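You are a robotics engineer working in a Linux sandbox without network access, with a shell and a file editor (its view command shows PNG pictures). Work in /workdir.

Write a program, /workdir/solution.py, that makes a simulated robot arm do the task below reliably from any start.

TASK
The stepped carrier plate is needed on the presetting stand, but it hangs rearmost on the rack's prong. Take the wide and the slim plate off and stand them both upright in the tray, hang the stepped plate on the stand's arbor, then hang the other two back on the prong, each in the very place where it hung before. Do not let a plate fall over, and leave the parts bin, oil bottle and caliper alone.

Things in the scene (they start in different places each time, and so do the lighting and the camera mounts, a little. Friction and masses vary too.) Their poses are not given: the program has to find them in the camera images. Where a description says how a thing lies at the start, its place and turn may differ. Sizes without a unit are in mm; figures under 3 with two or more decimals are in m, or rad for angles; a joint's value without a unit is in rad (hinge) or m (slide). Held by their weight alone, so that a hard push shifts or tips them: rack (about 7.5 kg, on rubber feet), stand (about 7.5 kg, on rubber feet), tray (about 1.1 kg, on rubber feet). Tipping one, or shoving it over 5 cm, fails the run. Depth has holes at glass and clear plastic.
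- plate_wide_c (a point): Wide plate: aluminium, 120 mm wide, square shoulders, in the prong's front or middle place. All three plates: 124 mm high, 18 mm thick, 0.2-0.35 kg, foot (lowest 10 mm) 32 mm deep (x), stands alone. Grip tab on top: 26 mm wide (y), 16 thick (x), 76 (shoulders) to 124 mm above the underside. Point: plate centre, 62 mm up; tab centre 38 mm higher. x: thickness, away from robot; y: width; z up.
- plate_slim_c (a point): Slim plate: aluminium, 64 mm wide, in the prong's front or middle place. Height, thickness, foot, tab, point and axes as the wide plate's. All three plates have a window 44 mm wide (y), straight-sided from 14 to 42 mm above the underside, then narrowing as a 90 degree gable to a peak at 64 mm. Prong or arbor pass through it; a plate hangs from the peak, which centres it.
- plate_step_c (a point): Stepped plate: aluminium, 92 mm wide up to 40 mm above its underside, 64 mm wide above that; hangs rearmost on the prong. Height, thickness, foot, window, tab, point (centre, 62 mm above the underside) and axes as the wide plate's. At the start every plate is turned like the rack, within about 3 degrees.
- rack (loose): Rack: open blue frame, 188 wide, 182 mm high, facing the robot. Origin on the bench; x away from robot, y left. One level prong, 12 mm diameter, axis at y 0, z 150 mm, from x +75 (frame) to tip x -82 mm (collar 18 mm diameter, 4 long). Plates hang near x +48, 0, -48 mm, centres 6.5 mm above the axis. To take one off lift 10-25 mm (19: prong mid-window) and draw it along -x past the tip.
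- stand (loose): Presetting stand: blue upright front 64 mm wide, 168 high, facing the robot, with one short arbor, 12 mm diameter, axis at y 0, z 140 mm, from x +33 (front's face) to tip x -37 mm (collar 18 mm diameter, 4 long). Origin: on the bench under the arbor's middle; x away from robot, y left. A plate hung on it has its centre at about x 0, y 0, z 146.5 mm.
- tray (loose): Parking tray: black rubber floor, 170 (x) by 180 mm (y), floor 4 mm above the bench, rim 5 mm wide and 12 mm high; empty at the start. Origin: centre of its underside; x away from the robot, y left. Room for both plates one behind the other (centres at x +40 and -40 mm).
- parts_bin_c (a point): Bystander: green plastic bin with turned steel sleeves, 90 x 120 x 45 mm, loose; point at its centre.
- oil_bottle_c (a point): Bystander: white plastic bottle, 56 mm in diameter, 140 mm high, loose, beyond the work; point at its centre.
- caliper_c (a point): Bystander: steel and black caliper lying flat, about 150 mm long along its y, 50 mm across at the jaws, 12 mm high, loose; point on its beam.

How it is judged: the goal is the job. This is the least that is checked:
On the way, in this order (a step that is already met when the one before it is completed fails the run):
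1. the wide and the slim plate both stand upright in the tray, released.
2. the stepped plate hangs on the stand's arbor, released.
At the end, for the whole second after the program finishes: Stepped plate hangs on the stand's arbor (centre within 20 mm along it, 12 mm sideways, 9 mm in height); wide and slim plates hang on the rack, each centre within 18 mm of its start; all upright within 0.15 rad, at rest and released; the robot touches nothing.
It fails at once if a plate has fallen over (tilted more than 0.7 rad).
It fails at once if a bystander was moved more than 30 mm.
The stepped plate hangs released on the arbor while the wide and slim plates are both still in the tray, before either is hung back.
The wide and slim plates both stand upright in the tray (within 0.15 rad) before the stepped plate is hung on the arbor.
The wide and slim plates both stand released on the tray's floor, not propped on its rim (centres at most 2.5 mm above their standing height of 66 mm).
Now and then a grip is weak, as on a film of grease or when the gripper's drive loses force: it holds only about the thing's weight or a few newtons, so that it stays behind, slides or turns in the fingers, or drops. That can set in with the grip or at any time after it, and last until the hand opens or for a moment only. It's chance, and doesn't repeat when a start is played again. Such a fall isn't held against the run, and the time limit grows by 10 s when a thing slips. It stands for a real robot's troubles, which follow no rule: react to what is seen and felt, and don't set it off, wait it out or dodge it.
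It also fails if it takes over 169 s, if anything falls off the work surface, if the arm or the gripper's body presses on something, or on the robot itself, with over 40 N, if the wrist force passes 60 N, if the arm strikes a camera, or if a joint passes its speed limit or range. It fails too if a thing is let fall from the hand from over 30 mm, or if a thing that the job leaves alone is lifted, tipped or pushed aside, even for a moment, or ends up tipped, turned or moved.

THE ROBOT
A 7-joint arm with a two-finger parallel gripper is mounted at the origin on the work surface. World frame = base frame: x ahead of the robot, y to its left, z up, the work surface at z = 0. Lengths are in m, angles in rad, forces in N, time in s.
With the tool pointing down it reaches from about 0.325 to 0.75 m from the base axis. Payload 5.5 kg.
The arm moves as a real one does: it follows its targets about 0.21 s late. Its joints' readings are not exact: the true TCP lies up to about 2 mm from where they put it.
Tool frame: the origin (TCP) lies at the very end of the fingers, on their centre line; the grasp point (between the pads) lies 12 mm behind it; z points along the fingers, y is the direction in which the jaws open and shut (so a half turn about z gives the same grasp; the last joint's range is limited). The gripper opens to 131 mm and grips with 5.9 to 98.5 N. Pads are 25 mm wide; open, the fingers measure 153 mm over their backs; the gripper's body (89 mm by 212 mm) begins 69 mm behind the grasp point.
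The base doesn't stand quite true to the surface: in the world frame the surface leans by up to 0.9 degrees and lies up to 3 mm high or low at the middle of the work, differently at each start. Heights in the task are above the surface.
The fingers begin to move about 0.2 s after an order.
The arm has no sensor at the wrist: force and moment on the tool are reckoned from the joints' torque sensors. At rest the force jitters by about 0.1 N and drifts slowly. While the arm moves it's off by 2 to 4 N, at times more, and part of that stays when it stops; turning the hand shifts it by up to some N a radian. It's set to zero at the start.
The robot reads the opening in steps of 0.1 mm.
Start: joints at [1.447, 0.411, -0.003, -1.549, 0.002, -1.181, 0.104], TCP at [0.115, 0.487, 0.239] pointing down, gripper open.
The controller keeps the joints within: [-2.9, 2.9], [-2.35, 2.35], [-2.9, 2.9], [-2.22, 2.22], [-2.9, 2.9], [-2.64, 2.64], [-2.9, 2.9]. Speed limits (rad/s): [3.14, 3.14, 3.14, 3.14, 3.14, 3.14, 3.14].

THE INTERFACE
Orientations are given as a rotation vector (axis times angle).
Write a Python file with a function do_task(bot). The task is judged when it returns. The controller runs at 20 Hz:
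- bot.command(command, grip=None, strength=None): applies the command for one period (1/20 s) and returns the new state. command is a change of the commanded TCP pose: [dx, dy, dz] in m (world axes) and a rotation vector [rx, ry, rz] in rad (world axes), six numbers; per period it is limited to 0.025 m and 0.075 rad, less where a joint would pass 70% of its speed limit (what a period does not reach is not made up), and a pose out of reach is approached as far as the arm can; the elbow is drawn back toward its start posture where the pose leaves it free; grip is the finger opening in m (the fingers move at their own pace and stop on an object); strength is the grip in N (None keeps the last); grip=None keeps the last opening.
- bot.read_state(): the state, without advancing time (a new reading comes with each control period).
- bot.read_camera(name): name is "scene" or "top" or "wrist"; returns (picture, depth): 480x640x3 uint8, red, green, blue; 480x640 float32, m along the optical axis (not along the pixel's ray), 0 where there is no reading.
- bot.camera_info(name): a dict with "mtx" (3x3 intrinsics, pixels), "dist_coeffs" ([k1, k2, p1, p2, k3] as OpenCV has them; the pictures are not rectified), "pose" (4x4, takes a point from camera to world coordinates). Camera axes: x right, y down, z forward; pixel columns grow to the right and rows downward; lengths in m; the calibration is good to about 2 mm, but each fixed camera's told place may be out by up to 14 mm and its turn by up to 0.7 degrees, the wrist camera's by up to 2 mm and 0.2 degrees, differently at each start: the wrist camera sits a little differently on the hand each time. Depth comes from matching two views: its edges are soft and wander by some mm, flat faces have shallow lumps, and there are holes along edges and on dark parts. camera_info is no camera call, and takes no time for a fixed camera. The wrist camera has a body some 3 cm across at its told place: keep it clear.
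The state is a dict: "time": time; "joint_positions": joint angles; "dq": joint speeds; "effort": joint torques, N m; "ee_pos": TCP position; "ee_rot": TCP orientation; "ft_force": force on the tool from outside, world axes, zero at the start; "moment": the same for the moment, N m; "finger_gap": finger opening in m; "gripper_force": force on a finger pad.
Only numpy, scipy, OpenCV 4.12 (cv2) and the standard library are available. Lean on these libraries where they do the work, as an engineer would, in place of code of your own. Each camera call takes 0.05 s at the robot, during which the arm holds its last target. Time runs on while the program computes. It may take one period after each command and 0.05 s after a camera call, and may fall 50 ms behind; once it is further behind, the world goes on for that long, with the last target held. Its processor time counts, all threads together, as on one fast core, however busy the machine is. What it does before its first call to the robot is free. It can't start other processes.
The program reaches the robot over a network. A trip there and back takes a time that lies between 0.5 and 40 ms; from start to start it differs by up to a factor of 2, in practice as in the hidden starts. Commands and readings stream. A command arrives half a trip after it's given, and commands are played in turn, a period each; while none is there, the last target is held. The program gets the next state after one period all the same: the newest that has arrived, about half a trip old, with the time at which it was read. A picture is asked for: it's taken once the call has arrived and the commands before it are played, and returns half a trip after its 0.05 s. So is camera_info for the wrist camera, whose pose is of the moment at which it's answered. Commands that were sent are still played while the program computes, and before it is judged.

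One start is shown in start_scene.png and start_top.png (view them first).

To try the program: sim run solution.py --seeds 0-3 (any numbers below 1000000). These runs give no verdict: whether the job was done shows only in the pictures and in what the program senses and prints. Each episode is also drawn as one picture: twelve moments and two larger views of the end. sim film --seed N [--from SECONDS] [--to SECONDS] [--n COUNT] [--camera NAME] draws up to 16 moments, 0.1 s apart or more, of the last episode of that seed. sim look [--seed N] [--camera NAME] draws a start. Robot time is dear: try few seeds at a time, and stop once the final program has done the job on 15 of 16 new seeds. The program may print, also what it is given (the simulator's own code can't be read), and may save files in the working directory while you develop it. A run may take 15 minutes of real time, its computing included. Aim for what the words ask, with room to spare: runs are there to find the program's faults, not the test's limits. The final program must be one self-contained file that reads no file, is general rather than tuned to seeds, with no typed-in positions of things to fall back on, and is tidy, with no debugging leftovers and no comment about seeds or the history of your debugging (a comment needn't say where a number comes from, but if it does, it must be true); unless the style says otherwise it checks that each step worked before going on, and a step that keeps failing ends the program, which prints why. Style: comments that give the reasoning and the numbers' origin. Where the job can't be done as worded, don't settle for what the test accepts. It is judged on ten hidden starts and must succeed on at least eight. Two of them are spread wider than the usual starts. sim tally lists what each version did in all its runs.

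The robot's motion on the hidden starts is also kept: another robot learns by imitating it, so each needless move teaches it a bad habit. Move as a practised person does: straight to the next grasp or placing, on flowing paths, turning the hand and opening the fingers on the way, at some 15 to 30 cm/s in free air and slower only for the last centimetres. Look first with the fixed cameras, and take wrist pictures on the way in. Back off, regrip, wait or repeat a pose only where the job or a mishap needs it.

View /workdir/start_scene.png

View /workdir/start_top.png

```bash
cd /workdir; ls -la; sim --help; sim run --help; sim look --help; sim film --help; nproc; python3 -c "import matplotlib; print(matplotlib.__version__)"
```

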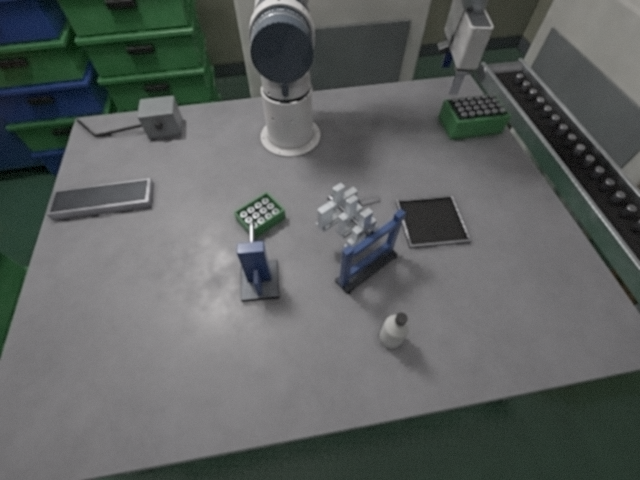

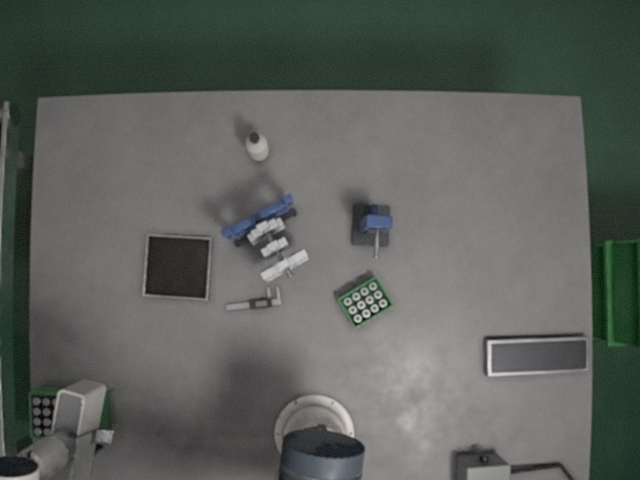

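```text
total 768
drwxr-xr-x  3 agent agent   4096 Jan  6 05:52 .
drwxr-xr-x 23 root  root    4096 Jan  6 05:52 ..
drwxr-xr-x  2 agent agent   4096 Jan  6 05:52 pics
-rw-r--r--  1 agent agent 385418 Jan  1  1970 start_scene.png
-rw-r--r--  1 agent agent 384607 Jan  1  1970 start_top.png
usage: sim [-h] {run,look,film,tally} ...

positional arguments:
  {run,look,film,tally}

options:
  -h, --help            show this help message and exit
usage: sim run [-h] [--seeds SEEDS] [--film] program

positional arguments:
  program

options:
  -h, --help     show this help message and exit
  --seeds SEEDS
  --film
usage: sim look [-h] [--seed SEED] [--camera CAMERA]

options:
  -h, --help       show this help message and exit
  --seed SEED
  --camera CAMERA
usage: sim film [-h] [--seed SEED] [--from START] [--to STOP] [--n N]
                [--camera CAMERA]

options:
  -h, --help       show this help message and exit
  --seed SEED
  --from START
  --to STOP
  --n N
  --camera CAMERA
4
Traceback (most recent call last):
  File "<string>", line 1, in <module>
    import matplotlib; print(matplotlib.__version__)
    ^^^^^^^^^^^^^^^^^
ModuleNotFoundError: No module named 'matplotlib'
```

```bash
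cd /workdir; mkdir -p data; cat > cap.py <<'E'
import numpy as np, pickle, time, os
def do_task(bot):
    s=bot.read_state(); d={'state':s}
    for n in ['scene','top','wrist']:
        d[n]=(bot.read_camera(n),bot.camera_info(n))
    k=len([f for f in os.listdir('data') if f.startswith('cap')])
    pickle.dump(d,open(f'data/cap_{int(time.time()*1000)}.pkl','wb'))
    np.set_printoptions(precision=4,suppress=True)
    print(s)
    for n in ['scene','top','wrist']: print(n,d[n][1])
E
sim run cap.py --seeds 0-0; ls data pics; sim look --seed 0 --camera wrist; python3 -c "import cv2,scipy,numpy;print(cv2.__version__,scipy.__version__,numpy.__version__)"
```

```text
seed 0: ran (1.46 s)
  peaks (forces smoothed over 0.04 s; joint_speed as a share of its limit): {'wrist_N': 0.62, 'joint_speed': 0.0}
  printed:
    {'time': 0.0, 'joint_positions': array([ 1.4466,  0.4184, -0.002 , -1.5559,  0.0028, -1.1811,  0.1039]), 'dq': array([-0.0034,  0.0005, -0.0027, -0.0002, -0.0003,  0.001 ,  0.0001]), 'effort': array([  0.039 , -58.0473,  -5.0764,  21.74  ,  -1.8669,  -0.0913,
             0.0427]), 'ee_pos': array([0.1131, 0.4826, 0.2327]), 'ee_rot': array([ 2.456 ,  1.9455, -0.0174]), 'ft_force': array([0., 0., 0.]), 'moment': array([-0.0027, -0.0017, -0.004 ]), 'gripper_force': 0.0, 'finger_gap': 0.13112700000000002}
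    scene {'mtx': array([[348.7532,   0.    , 315.2088],
           [  0.    , 348.7532, 236.183 ],
           [  0.    ,   0.    ,   1.    ]]), 'dist_coeffs': array([-0.0129,  0.    ,  0.    ,  0.    ,  0.    ]), 'pose': array([[ 0.1716,  0.8395, -0.5155,  0.974 ],
           [ 0.985 , -0.1372,  0.1045, -0.0814],
           [ 0.017 , -0.5257, -0.8505,  0.8894],
           [ 0.    ,  0.    ,  0.    ,  1.    ]])}
    top {'mtx': array([[493.512 ,   0.    , 309.4982],
           [  0.    , 493.512 , 246.799 ],
           [  0.    ,   0.    ,   1.    ]]), 'dist_coeffs': array([-0.1313,  0.    ,  0.    ,  0.    ,  0.    ]), 'pose': array([[-0.013 , -0.9973,  0.0722,  0.4396],
           [-0.9999,  0.0135,  0.006 , -0.0084],
           [-0.007 , -0.0721, -0.9974,  1.318 ],
           [ 0.    ,  0.    ,  0.    ,  1.    ]])}
    wrist {'mtx': array([[357.133 ,   0.    , 319.8363],
           [  0.    , 357.133 , 236.9369],
           [  0.    ,   0.    ,   1.    ]]), 'dist_coeffs': array([-0.038,  0.   ,  0.   ,  0.   ,  0.   ]), 'pose': array([[ 0.9737, -0.2184, -0.0653,  0.1227],
           [-0.228 , -0.9339, -0.2753,  0.5654],
           [-0.0009,  0.283 , -0.9591,  0.4134],
           [ 0.    ,  0.    ,  0.    ,  1.    ]])}
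1 run
data:
cap_1799214764724.pkl

pics:
picture: /workdir/pics/look_1.png
4.12.0 1.16.1 2.3.5
```

```bash
cd /workdir; sim run cap.py --seeds 1-7 | grep -E "seed|ee_pos"; ls data pics; cat > v.py <<'E'
import pickle,glob,cv2,numpy as np
fs=sorted(glob.glob('data/cap*'))
T=[];S=[]
for f in fs:
    d=pickle.load(open(f,'rb'))
    T.append(d['top'][0][0][...,::-1]);S.append(d['scene'][0][0][...,::-1])
    print(d['top'][1]['pose'][:3,3],d['scene'][1]['pose'][:3,3],d['top'][1]['mtx'][0,0])
cv2.imwrite('a.png',np.vstack([np.hstack(T[:3]),np.hstack(T[3:6]),np.hstack(T[6:8]+[S[1]])]))
d=pickle.load(open(fs[0],'rb'))
o=[]
for n in ['top','scene','wrist']:
    im,z=d[n][0]; m=z[z>0]; lo,hi=np.percentile(m,[1,70])
    c=cv2.applyColorMap(np.clip((z-lo)/(hi-lo)*255,0,255).astype(np.uint8),cv2.COLORMAP_TURBO);c[z==0]=0
    o.append(np.vstack([im[...,::-1],c]))
cv2.imwrite('b.png',np.hstack(o))
E
python3 v.py
```

View /workdir/a.png

View /workdir/b.png

```text
seed 1: ran (1.46 s)
             0.0416]), 'ee_pos': array([0.113 , 0.4826, 0.2327]), 'ee_rot': array([ 2.4558,  1.9457, -0.0174]), 'ft_force': array([0., 0., 0.]), 'moment': array([ 0.004 , -0.0091,  0.0027]), 'gripper_force': 0.0, 'finger_gap': 0.13112700000000002}
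seed 2: ran (1.46 s)
            -0.007 ]), 'ee_pos': array([0.1136, 0.486 , 0.2349]), 'ee_rot': array([ 2.4598,  1.9483, -0.0097]), 'ft_force': array([0., 0., 0.]), 'moment': array([ 0.001 ,  0.0052, -0.0028]), 'gripper_force': 0.0, 'finger_gap': 0.13112700000000002}
seed 3: ran (1.46 s)
             0.0515]), 'ee_pos': array([0.1135, 0.4834, 0.2361]), 'ee_rot': array([ 2.4601,  1.9481, -0.0093]), 'ft_force': array([0., 0., 0.]), 'moment': array([-0.0026, -0.0037, -0.0056]), 'gripper_force': 0.0, 'finger_gap': 0.13112700000000002}
seed 4: ran (1.46 s)
            -0.0183]), 'ee_pos': array([0.1133, 0.4835, 0.2361]), 'ee_rot': array([ 2.4598,  1.9485, -0.0095]), 'ft_force': array([0., 0., 0.]), 'moment': array([ 0.0104, -0.0075,  0.0112]), 'gripper_force': 0.0, 'finger_gap': 0.13112700000000002}
seed 5: ran (1.46 s)
             0.0615]), 'ee_pos': array([0.1133, 0.4835, 0.2361]), 'ee_rot': array([ 2.4599,  1.9484, -0.0094]), 'ft_force': array([0., 0., 0.]), 'moment': array([-0.0009,  0.0024,  0.0038]), 'gripper_force': 0.0, 'finger_gap': 0.13112700000000002}
seed 6: ran (1.46 s)
             0.0095]), 'ee_pos': array([0.1137, 0.4869, 0.2382]), 'ee_rot': array([-2.4617, -1.9501,  0.0021]), 'ft_force': array([0., 0., 0.]), 'moment': array([0.0046, 0.0017, 0.0021]), 'gripper_force': 0.0, 'finger_gap': 0.13112700000000002}
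seed 7: ran (1.46 s)
             0.0462]), 'ee_pos': array([0.1137, 0.486 , 0.2348]), 'ee_rot': array([ 2.4598,  1.9482, -0.0097]), 'ft_force': array([0., 0., 0.]), 'moment': array([-0.0056,  0.0037,  0.0101]), 'gripper_force': 0.0, 'finger_gap': 0.13112700000000002}
data:
cap_1799214764724.pkl
cap_1799214782058.pkl
cap_1799214782086.pkl
cap_1799214782149.pkl
cap_1799214782209.pkl
cap_1799214787594.pkl
cap_1799214787627.pkl
cap_1799214787631.pkl

pics:
look_1.png
[ 0.43961815 -0.00836256  1.31795536] [ 0.97403878 -0.08140506  0.88940898] 493.5120232115452
[0.42677279 0.0153764  1.34362535] [ 0.9882569  -0.07037986  0.86528239] 493.5120232115452
[0.42244073 0.00726928 1.33996053] [ 0.97942903 -0.07876087  0.87156153] 493.5120232115452
[0.42631228 0.00549447 1.33381764] [ 0.9967904  -0.05003682  0.87270887] 493.5120232115452
[0.42840791 0.01732783 1.33113019] [ 0.99046372 -0.09236538  0.83566468] 493.5120232115452
[0.42634715 0.00845654 1.31923395] [ 0.98418999 -0.09232427  0.8678766 ] 493.5120232115452
[ 0.3974096  -0.0134563   1.31659264] [ 0.95996039 -0.09485264  0.84685325] 493.5120232115452
[ 0.4638274  -0.00200437  1.33112619] [ 0.98673492 -0.07532849  0.87619246] 493.5120232115452
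```

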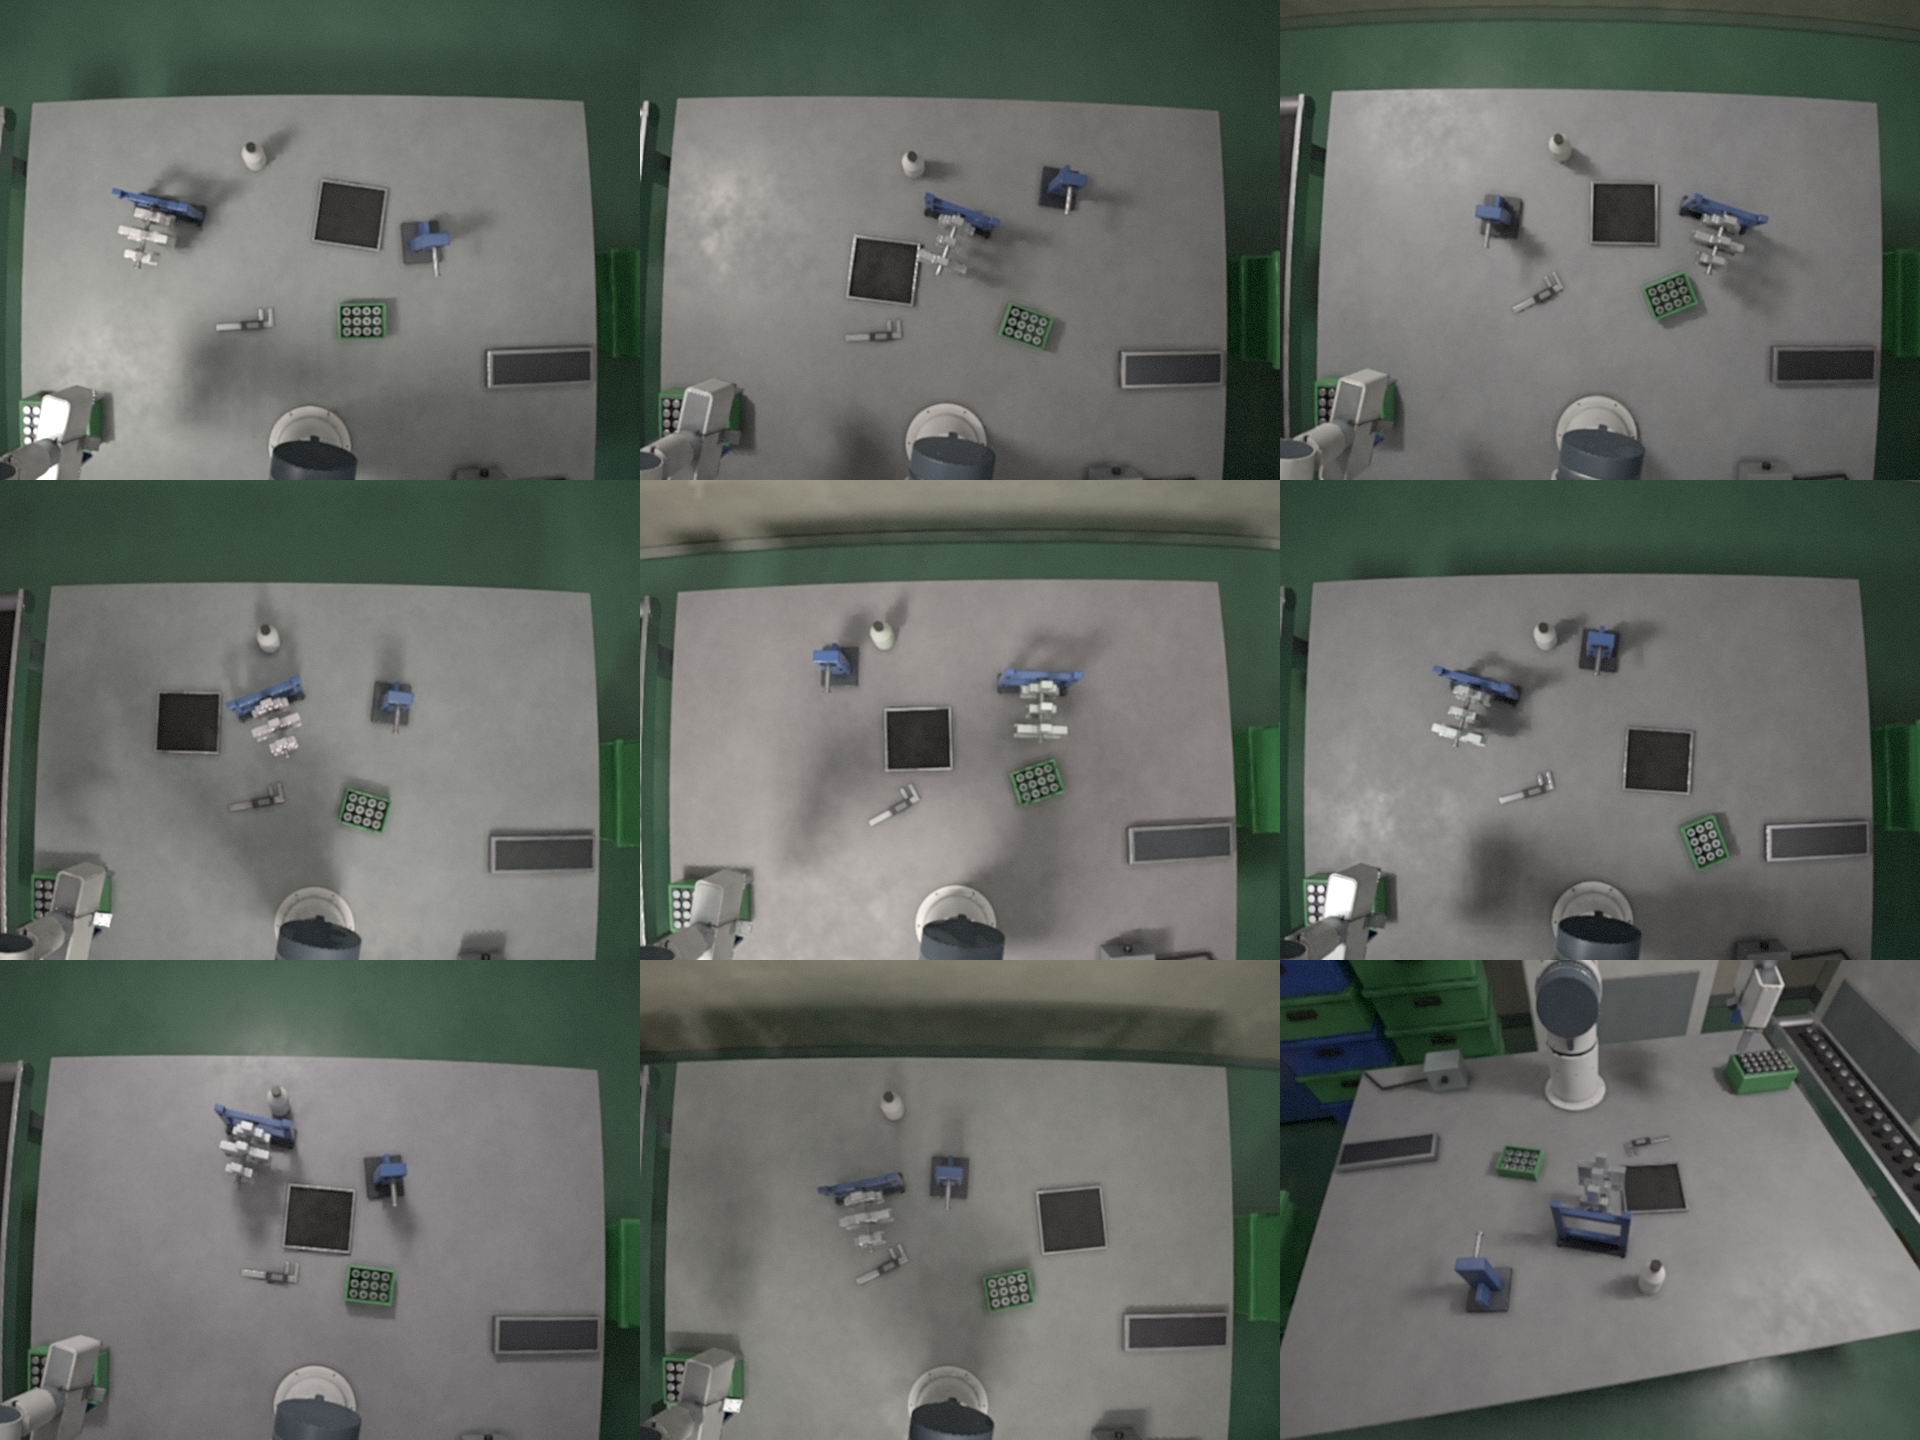

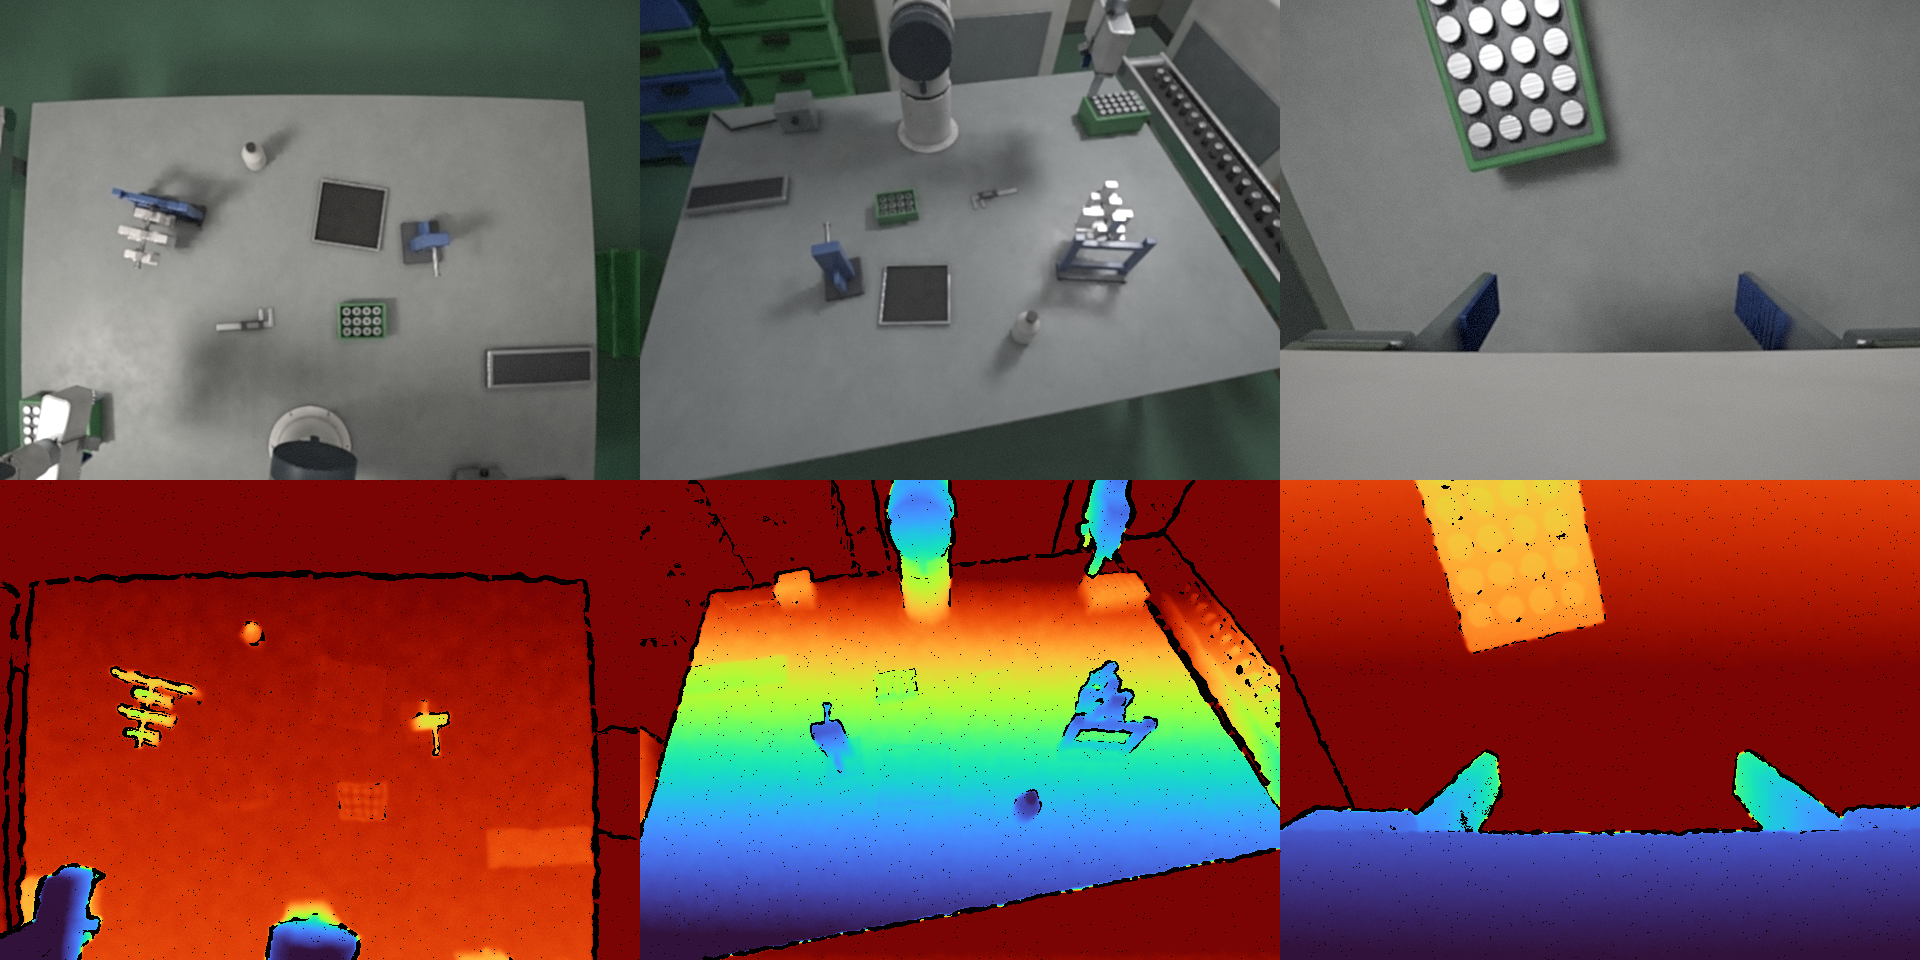

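```bash
cd /workdir; cat > p0.py <<'E'
import numpy as np, cv2
from scipy.spatial.transform import Rotation as Rot
def rays(info):
    u,v=np.meshgrid(np.arange(640.),np.arange(480.))
    p=cv2.undistortPoints(np.stack([u,v],-1).reshape(-1,1,2),info['mtx'],info['dist_coeffs']).reshape(480,640,2)
    return np.dstack([p,np.ones((480,640))])
def cloud(z,info,pose=None):
    T=info['pose'] if pose is None else pose
    return (rays(info)*z[...,None])@T[:3,:3].T+T[:3,3]
def plane(P):
    m=np.abs(P[:,2])<0.04
    for t in (0.02,0.008,0.004):
        A=np.c_[P[m,:2],np.ones(m.sum())]; c=np.linalg.lstsq(A,P[m,2],rcond=None)[0]
        m=np.abs(P[:,2]-P[:,:2]@c[:2]-c[2])<t
    return c
def coarse(im,z,info):
    P=cloud(z,info); r=np.hypot(P[...,0],P[...,1])
    ok=(z>0)&(P[...,0]>0.2)&(r<0.9)&(abs(P[...,1])<0.6)
    c=plane(P[ok][::7]); H=P[...,2]-P[...,:2]@c[:2]-c[2]
    f=im.astype(float); blue=(f[...,2]>1.35*f[...,0])&(f[...,2]>1.15*f[...,1])&(f[...,2]>35)
    m=ok&blue&(H>0.12)&(H<0.2)
    n,lab=cv2.connectedComponents(cv2.dilate(m.astype(np.uint8),np.ones((5,5))))
    out={}
    for i in range(1,n):
        q=P[m&(lab==i)]
        if len(q)<30: continue
        (cx,cy),(a,b),ang=cv2.minAreaRect(q[:,:2].astype(np.float32))
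        if max(a,b)>0.14:
            y=np.radians(ang)+(np.pi/2 if a>b else 0); y=(y+np.pi/2)%np.pi-np.pi/2
            out['rack']=(cx-0.085*np.cos(y),cy-0.085*np.sin(y),y)
        else:
            cc=np.median(q[H[m&(lab==i)]>0.15,:2],0)
            d=np.linalg.norm(P[...,:2]-cc,axis=-1)
            w=P[ok&~blue&(H>0.11)&(H<0.16)&(d>0.04)&(d<0.09)&(P[...,0]<cc[0]-0.03)]
            v=cc-np.median(w[:,:2],0); y=np.arctan2(v[1],v[0])
            out['stand']=(cc[0]-0.045*np.cos(y),cc[1]-0.045*np.sin(y),y)
    g=f.mean(-1); med=np.median(g[ok])
    m=ok&(g<0.5*med)&(H<0.02)
    m=cv2.morphologyEx(m.astype(np.uint8),cv2.MORPH_CLOSE,np.ones((3,3)));m=cv2.morphologyEx(m,cv2.MORPH_OPEN,np.ones((9,9)))
    n,lab,st,_=cv2.connectedComponentsWithStats(m); i=1+np.argmax(st[1:,4])
    (cx,cy),(a,b),ang=cv2.minAreaRect(P[(lab==i)&ok][:,:2].astype(np.float32))
    out['tray']=(cx,cy,(np.radians(ang)+np.pi/4)%(np.pi/2)-np.pi/4,a,b); out['plane']=c
    return out
if __name__=='__main__':
    import pickle,glob
    for f in sorted(glob.glob('data/cap*')):
        d=pickle.load(open(f,'rb'));o=coarse(*d['top'][0],d['top'][1])
        print({k:np.round(v,3).tolist() for k,v in o.items()})
        s=d['state'];T=np.eye(4);T[:3,:3]=Rot.from_rotvec(s['ee_rot']).as_matrix();T[:3,3]=s['ee_pos']
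        X=np.linalg.inv(T)@d['wrist'][1]['pose'];print('   ',X[:3,3].round(4),Rot.from_matrix(X[:3,:3]).as_euler('xyz',degrees=True).round(2))
E
python3 p0.py
cat p0.py | sed '/^if __name__/,$d' > ex.py; cat >> ex.py <<'E'
import pickle,time
def do_task(bot):
    s=bot.read_state(); im,z=bot.read_camera('top'); ti=bot.camera_info('top'); o=coarse(im,z,ti); print(o)
    D={'top':(im,z,ti),'o':o,'shots':[],'log':[],'s0':s,'w0':bot.camera_info('wrist')}
    cur=[s['ee_pos'].copy(),Rot.from_rotvec(s['ee_rot'])]
    def go(p,yaw,v=0.25,grip=None,wait=10):
        R=Rot.from_euler('z',yaw)*Rot.from_euler('x',np.pi); p=np.array(p)
        dp=p-cur[0]; dr=(R*cur[1].inv()).as_rotvec(); n=int(max(np.linalg.norm(dp)/v,np.linalg.norm(dr)/0.9)*1.5/0.05)+3
        t=np.linspace(0,1,n+1); k=np.diff(3*t**2-2*t**3); c=cur[0].copy()
        for a in list(k)+[0]*wait:
            st=bot.command(np.r_[dp*a,dr*a],grip=grip); c=c+dp*a; D['log'].append((st,c))
        cur[:]=[p,R]
    def shot(n):
        t0=bot.read_state()['time'];im,z=bot.read_camera('wrist');t1=bot.read_state()['time']; i=bot.camera_info('wrist');s=bot.read_state()
        D['shots'].append((n,im,z,i,s)); print(n,t0,t1,s['time'],(s['ee_pos']-cur[0]).round(4),(Rot.from_rotvec(s['ee_rot'])*cur[1].inv()).as_rotvec().round(4),s['joint_positions'].round(2),s['ft_force'].round(1))
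    def at(k,x,z):
        a=o[k]; return [a[0]+x*np.cos(a[2]),a[1]+x*np.sin(a[2]),z],a[2]
    go([0.3,0.38,0.33],0.8,wait=0)
    go(*at('rack',-0.06,0.33),grip=0.06);shot('rack')
    go(*at('rack',-0.048,0.26));shot('rack')
    go(*at('rack',-0.14,0.30));shot('rack')
    go(*at('stand',-0.09,0.30));shot('stand')
    go(*at('stand',-0.09,0.22));shot('stand')
    go(*at('stand',-0.09,0.30))
    go(*at('tray',-0.0,0.28));shot('tray')
    pickle.dump(D,open(f'data/ex_{int(time.time()*1000)}.pkl','wb'))
E
sim run ex.py --seeds 0-1
```

```text
{'rack': [0.559, 0.401, -0.234], 'stand': [0.492, -0.305, 0.334], 'tray': [0.619, -0.108, -0.163, 0.166, 0.155], 'plane': [-0.002, 0.01, 0.008]}
    [ 0.0803 -0.0097 -0.1818] [-1.564e+01 -3.000e-02  8.994e+01]
{'stand': [0.649, -0.293, -0.057], 'rack': [0.537, 0.006, -0.342], 'tray': [0.474, 0.18, -0.101, 0.165, 0.155], 'plane': [0.007, 0.013, 0.005]}
    [ 0.0803 -0.0097 -0.1818] [-1.565e+01 -3.000e-02  8.994e+01]
{'rack': [0.515, -0.299, -0.284], 'stand': [0.53, 0.274, -0.291], 'tray': [0.604, -0.071, 0.022, 0.157, 0.166], 'plane': [0.013, -0.004, -0.005]}
    [ 0.0803 -0.0097 -0.1818] [-1.565e+01 -3.000e-02  8.994e+01]
{'rack': [0.52, 0.105, 0.363], 'stand': [0.545, -0.195, -0.108], 'tray': [0.543, 0.362, -0.02, 0.171, 0.158], 'plane': [-0.012, -0.001, -0.009]}
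    [ 0.0803 -0.0097 -0.1818] [-1.565e+01 -3.000e-02  8.994e+01]
{'stand': [0.646, 0.326, -0.165], 'rack': [0.551, -0.203, -0.009], 'tray': [0.492, 0.111, 0.013, 0.154, 0.166], 'plane': [-0.017, 0.009, -0.003]}
    [ 0.0803 -0.0097 -0.1818] [-1.564e+01 -3.000e-02  8.994e+01]
{'stand': [0.673, -0.02, -0.225], 'rack': [0.547, 0.311, -0.298], 'tray': [0.425, -0.18, -0.088, 0.166, 0.157], 'plane': [-0.003, 0.013, -0.014]}
    [ 0.0803 -0.0097 -0.1818] [-1.565e+01 -3.000e-02  8.994e+01]
{'rack': [0.642, 0.181, -0.206], 'stand': [0.559, -0.184, 0.268], 'tray': [0.499, -0.001, -0.057, 0.166, 0.154], 'plane': [0.015, 0.011, -0.003]}
    [ 0.0803 -0.0097 -0.1818] [-1.565e+01 -3.000e-02  8.994e+01]
{'stand': [0.559, -0.002, 0.013], 'rack': [0.492, 0.197, 0.215], 'tray': [0.5, -0.338, 0.112, 0.154, 0.165], 'plane': [-0.009, -0.007, 0.008]}
    [ 0.0803 -0.0097 -0.1818] [-1.564e+01 -4.000e-02  8.994e+01]
seed 0: ran (17.74 s, 0.07 s of it while the program computed)
  peaks (forces smoothed over 0.04 s; joint_speed as a share of its limit): {'wrist_N': 1.66, 'joint_speed': 0.24}
  printed:
    {'rack': (np.float64(0.5573399523940694), np.float64(0.3999979384146496), np.float64(-0.23221260019475043)), 'stand': (np.float64(0.4911446739018862), np.float64(-0.3045491564274811), np.float64(0.23580453181311722)), 'tray': (0.6192439794540405, -0.1081988587975502, np.float64(-0.161047609545653), 0.166243314743042, 0.1562526375055313), 'plane': array([-0.0027615 ,  0.01001463,  0.00824072])}
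    rack 4.0167 4.075 4.075 [0.0022 0.0049 0.0039] [-0.0041 -0.012  -0.0004] [ 0.75  0.74  0.08 -0.7  -0.07 -1.69  1.04] [ 3.3 -7.6 -1. ]
    rack 5.125 5.175 5.175 [0.0018 0.0033 0.0058] [-0.0043 -0.0129 -0.0012] [ 0.72  0.74  0.1  -0.89 -0.08 -1.5   1.04] [ 3.7 -8.9  0.6]
    rack 6.425 6.475 6.4833 [0.0009 0.0045 0.0053] [-0.002  -0.0114 -0.0016] [ 0.84  0.59  0.11 -1.05 -0.07 -1.5   1.17] [ 6.4 -7.6 -0.5]
    stand 11.6333 11.6833 11.6833 [0.0029 0.0035 0.0049] [ 0.0033 -0.0127  0.0014] [-0.53  0.43 -0.08 -1.34  0.04 -1.37 -0.84] [ 3.5 -3.7 -1.4]
    stand 12.7833 12.8333 12.8417 [0.0021 0.0043 0.0065] [ 0.0035 -0.015   0.0007] [-0.54  0.47 -0.06 -1.5   0.04 -1.16 -0.84] [ 6.5 -3.9  1. ]
    tray 16.3917 16.4417 16.4417 [0.0018 0.0043 0.0063] [-0.0027 -0.0144 -0.    ] [-0.16  0.63  0.16 -1.03 -0.1  -1.47  0.14] [ 3.7 -7.4  0.2]
seed 1: ran (18.3 s, 0.07 s of it while the program computed)
  peaks (forces smoothed over 0.04 s; joint_speed as a share of its limit): {'wrist_N': 1.88, 'joint_speed': 0.2}
  printed:
    {'stand': (np.float64(0.6456887436150239), np.float64(0.33194953769578833), np.float64(-0.27735341275006403)), 'rack': (np.float64(0.5516106095109163), np.float64(-0.20302180914254922), np.float64(-0.06219985831350883)), 'tray': (0.49131104350090027, 0.11126434803009033, np.float64(0.017519176628598365), 0.1540137231349945, 0.16703426837921143), 'plane': array([-0.0167027 ,  0.00937168, -0.00304151])}
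    rack 5.975 6.0333 6.0333 [0.0027 0.004  0.0052] [-0.0013 -0.0129 -0.0003] [-0.19  0.47 -0.15 -1.2   0.07 -1.47 -0.27] [-7.8  1.5  1.4]
    rack 7.0833 7.1333 7.1333 [0.0017 0.0039 0.0056] [-0.001  -0.0129 -0.0011] [-0.22  0.5  -0.09 -1.34  0.05 -1.29 -0.25] [-4.7  1.6  2. ]
    rack 8.3833 8.4417 8.4417 [0.0014 0.0035 0.0058] [-0.0023 -0.0135 -0.0017] [-0.22  0.29 -0.12 -1.53  0.04 -1.31 -0.29] [-4.7  1.2  1.1]
    stand 12.4917 12.5417 12.5417 [0.0018 0.0037 0.0059] [-0.0041 -0.0134 -0.0012] [ 0.53  0.71  0.32 -0.83 -0.22 -1.62  1.03] [-6.8  0.1  1.3]
    stand 13.6417 13.7 13.7 [0.002  0.0042 0.0064] [-0.0038 -0.0139 -0.0013] [ 0.54  0.73  0.25 -1.01 -0.18 -1.41  1.03] [-5.3  3.2  2.2]
    tray 16.95 17.0 17.0 [0.0022 0.0035 0.0067] [ 0.0003 -0.0154 -0.0024] [ 0.29  0.36  0.06 -1.48 -0.03 -1.29  0.34] [-6.8  2.4  1.3]
seed 0 drawn, picture: /workdir/pics/film_10_0.png
seed 1 drawn, picture: /workdir/pics/film_10_1.png
2 run
```

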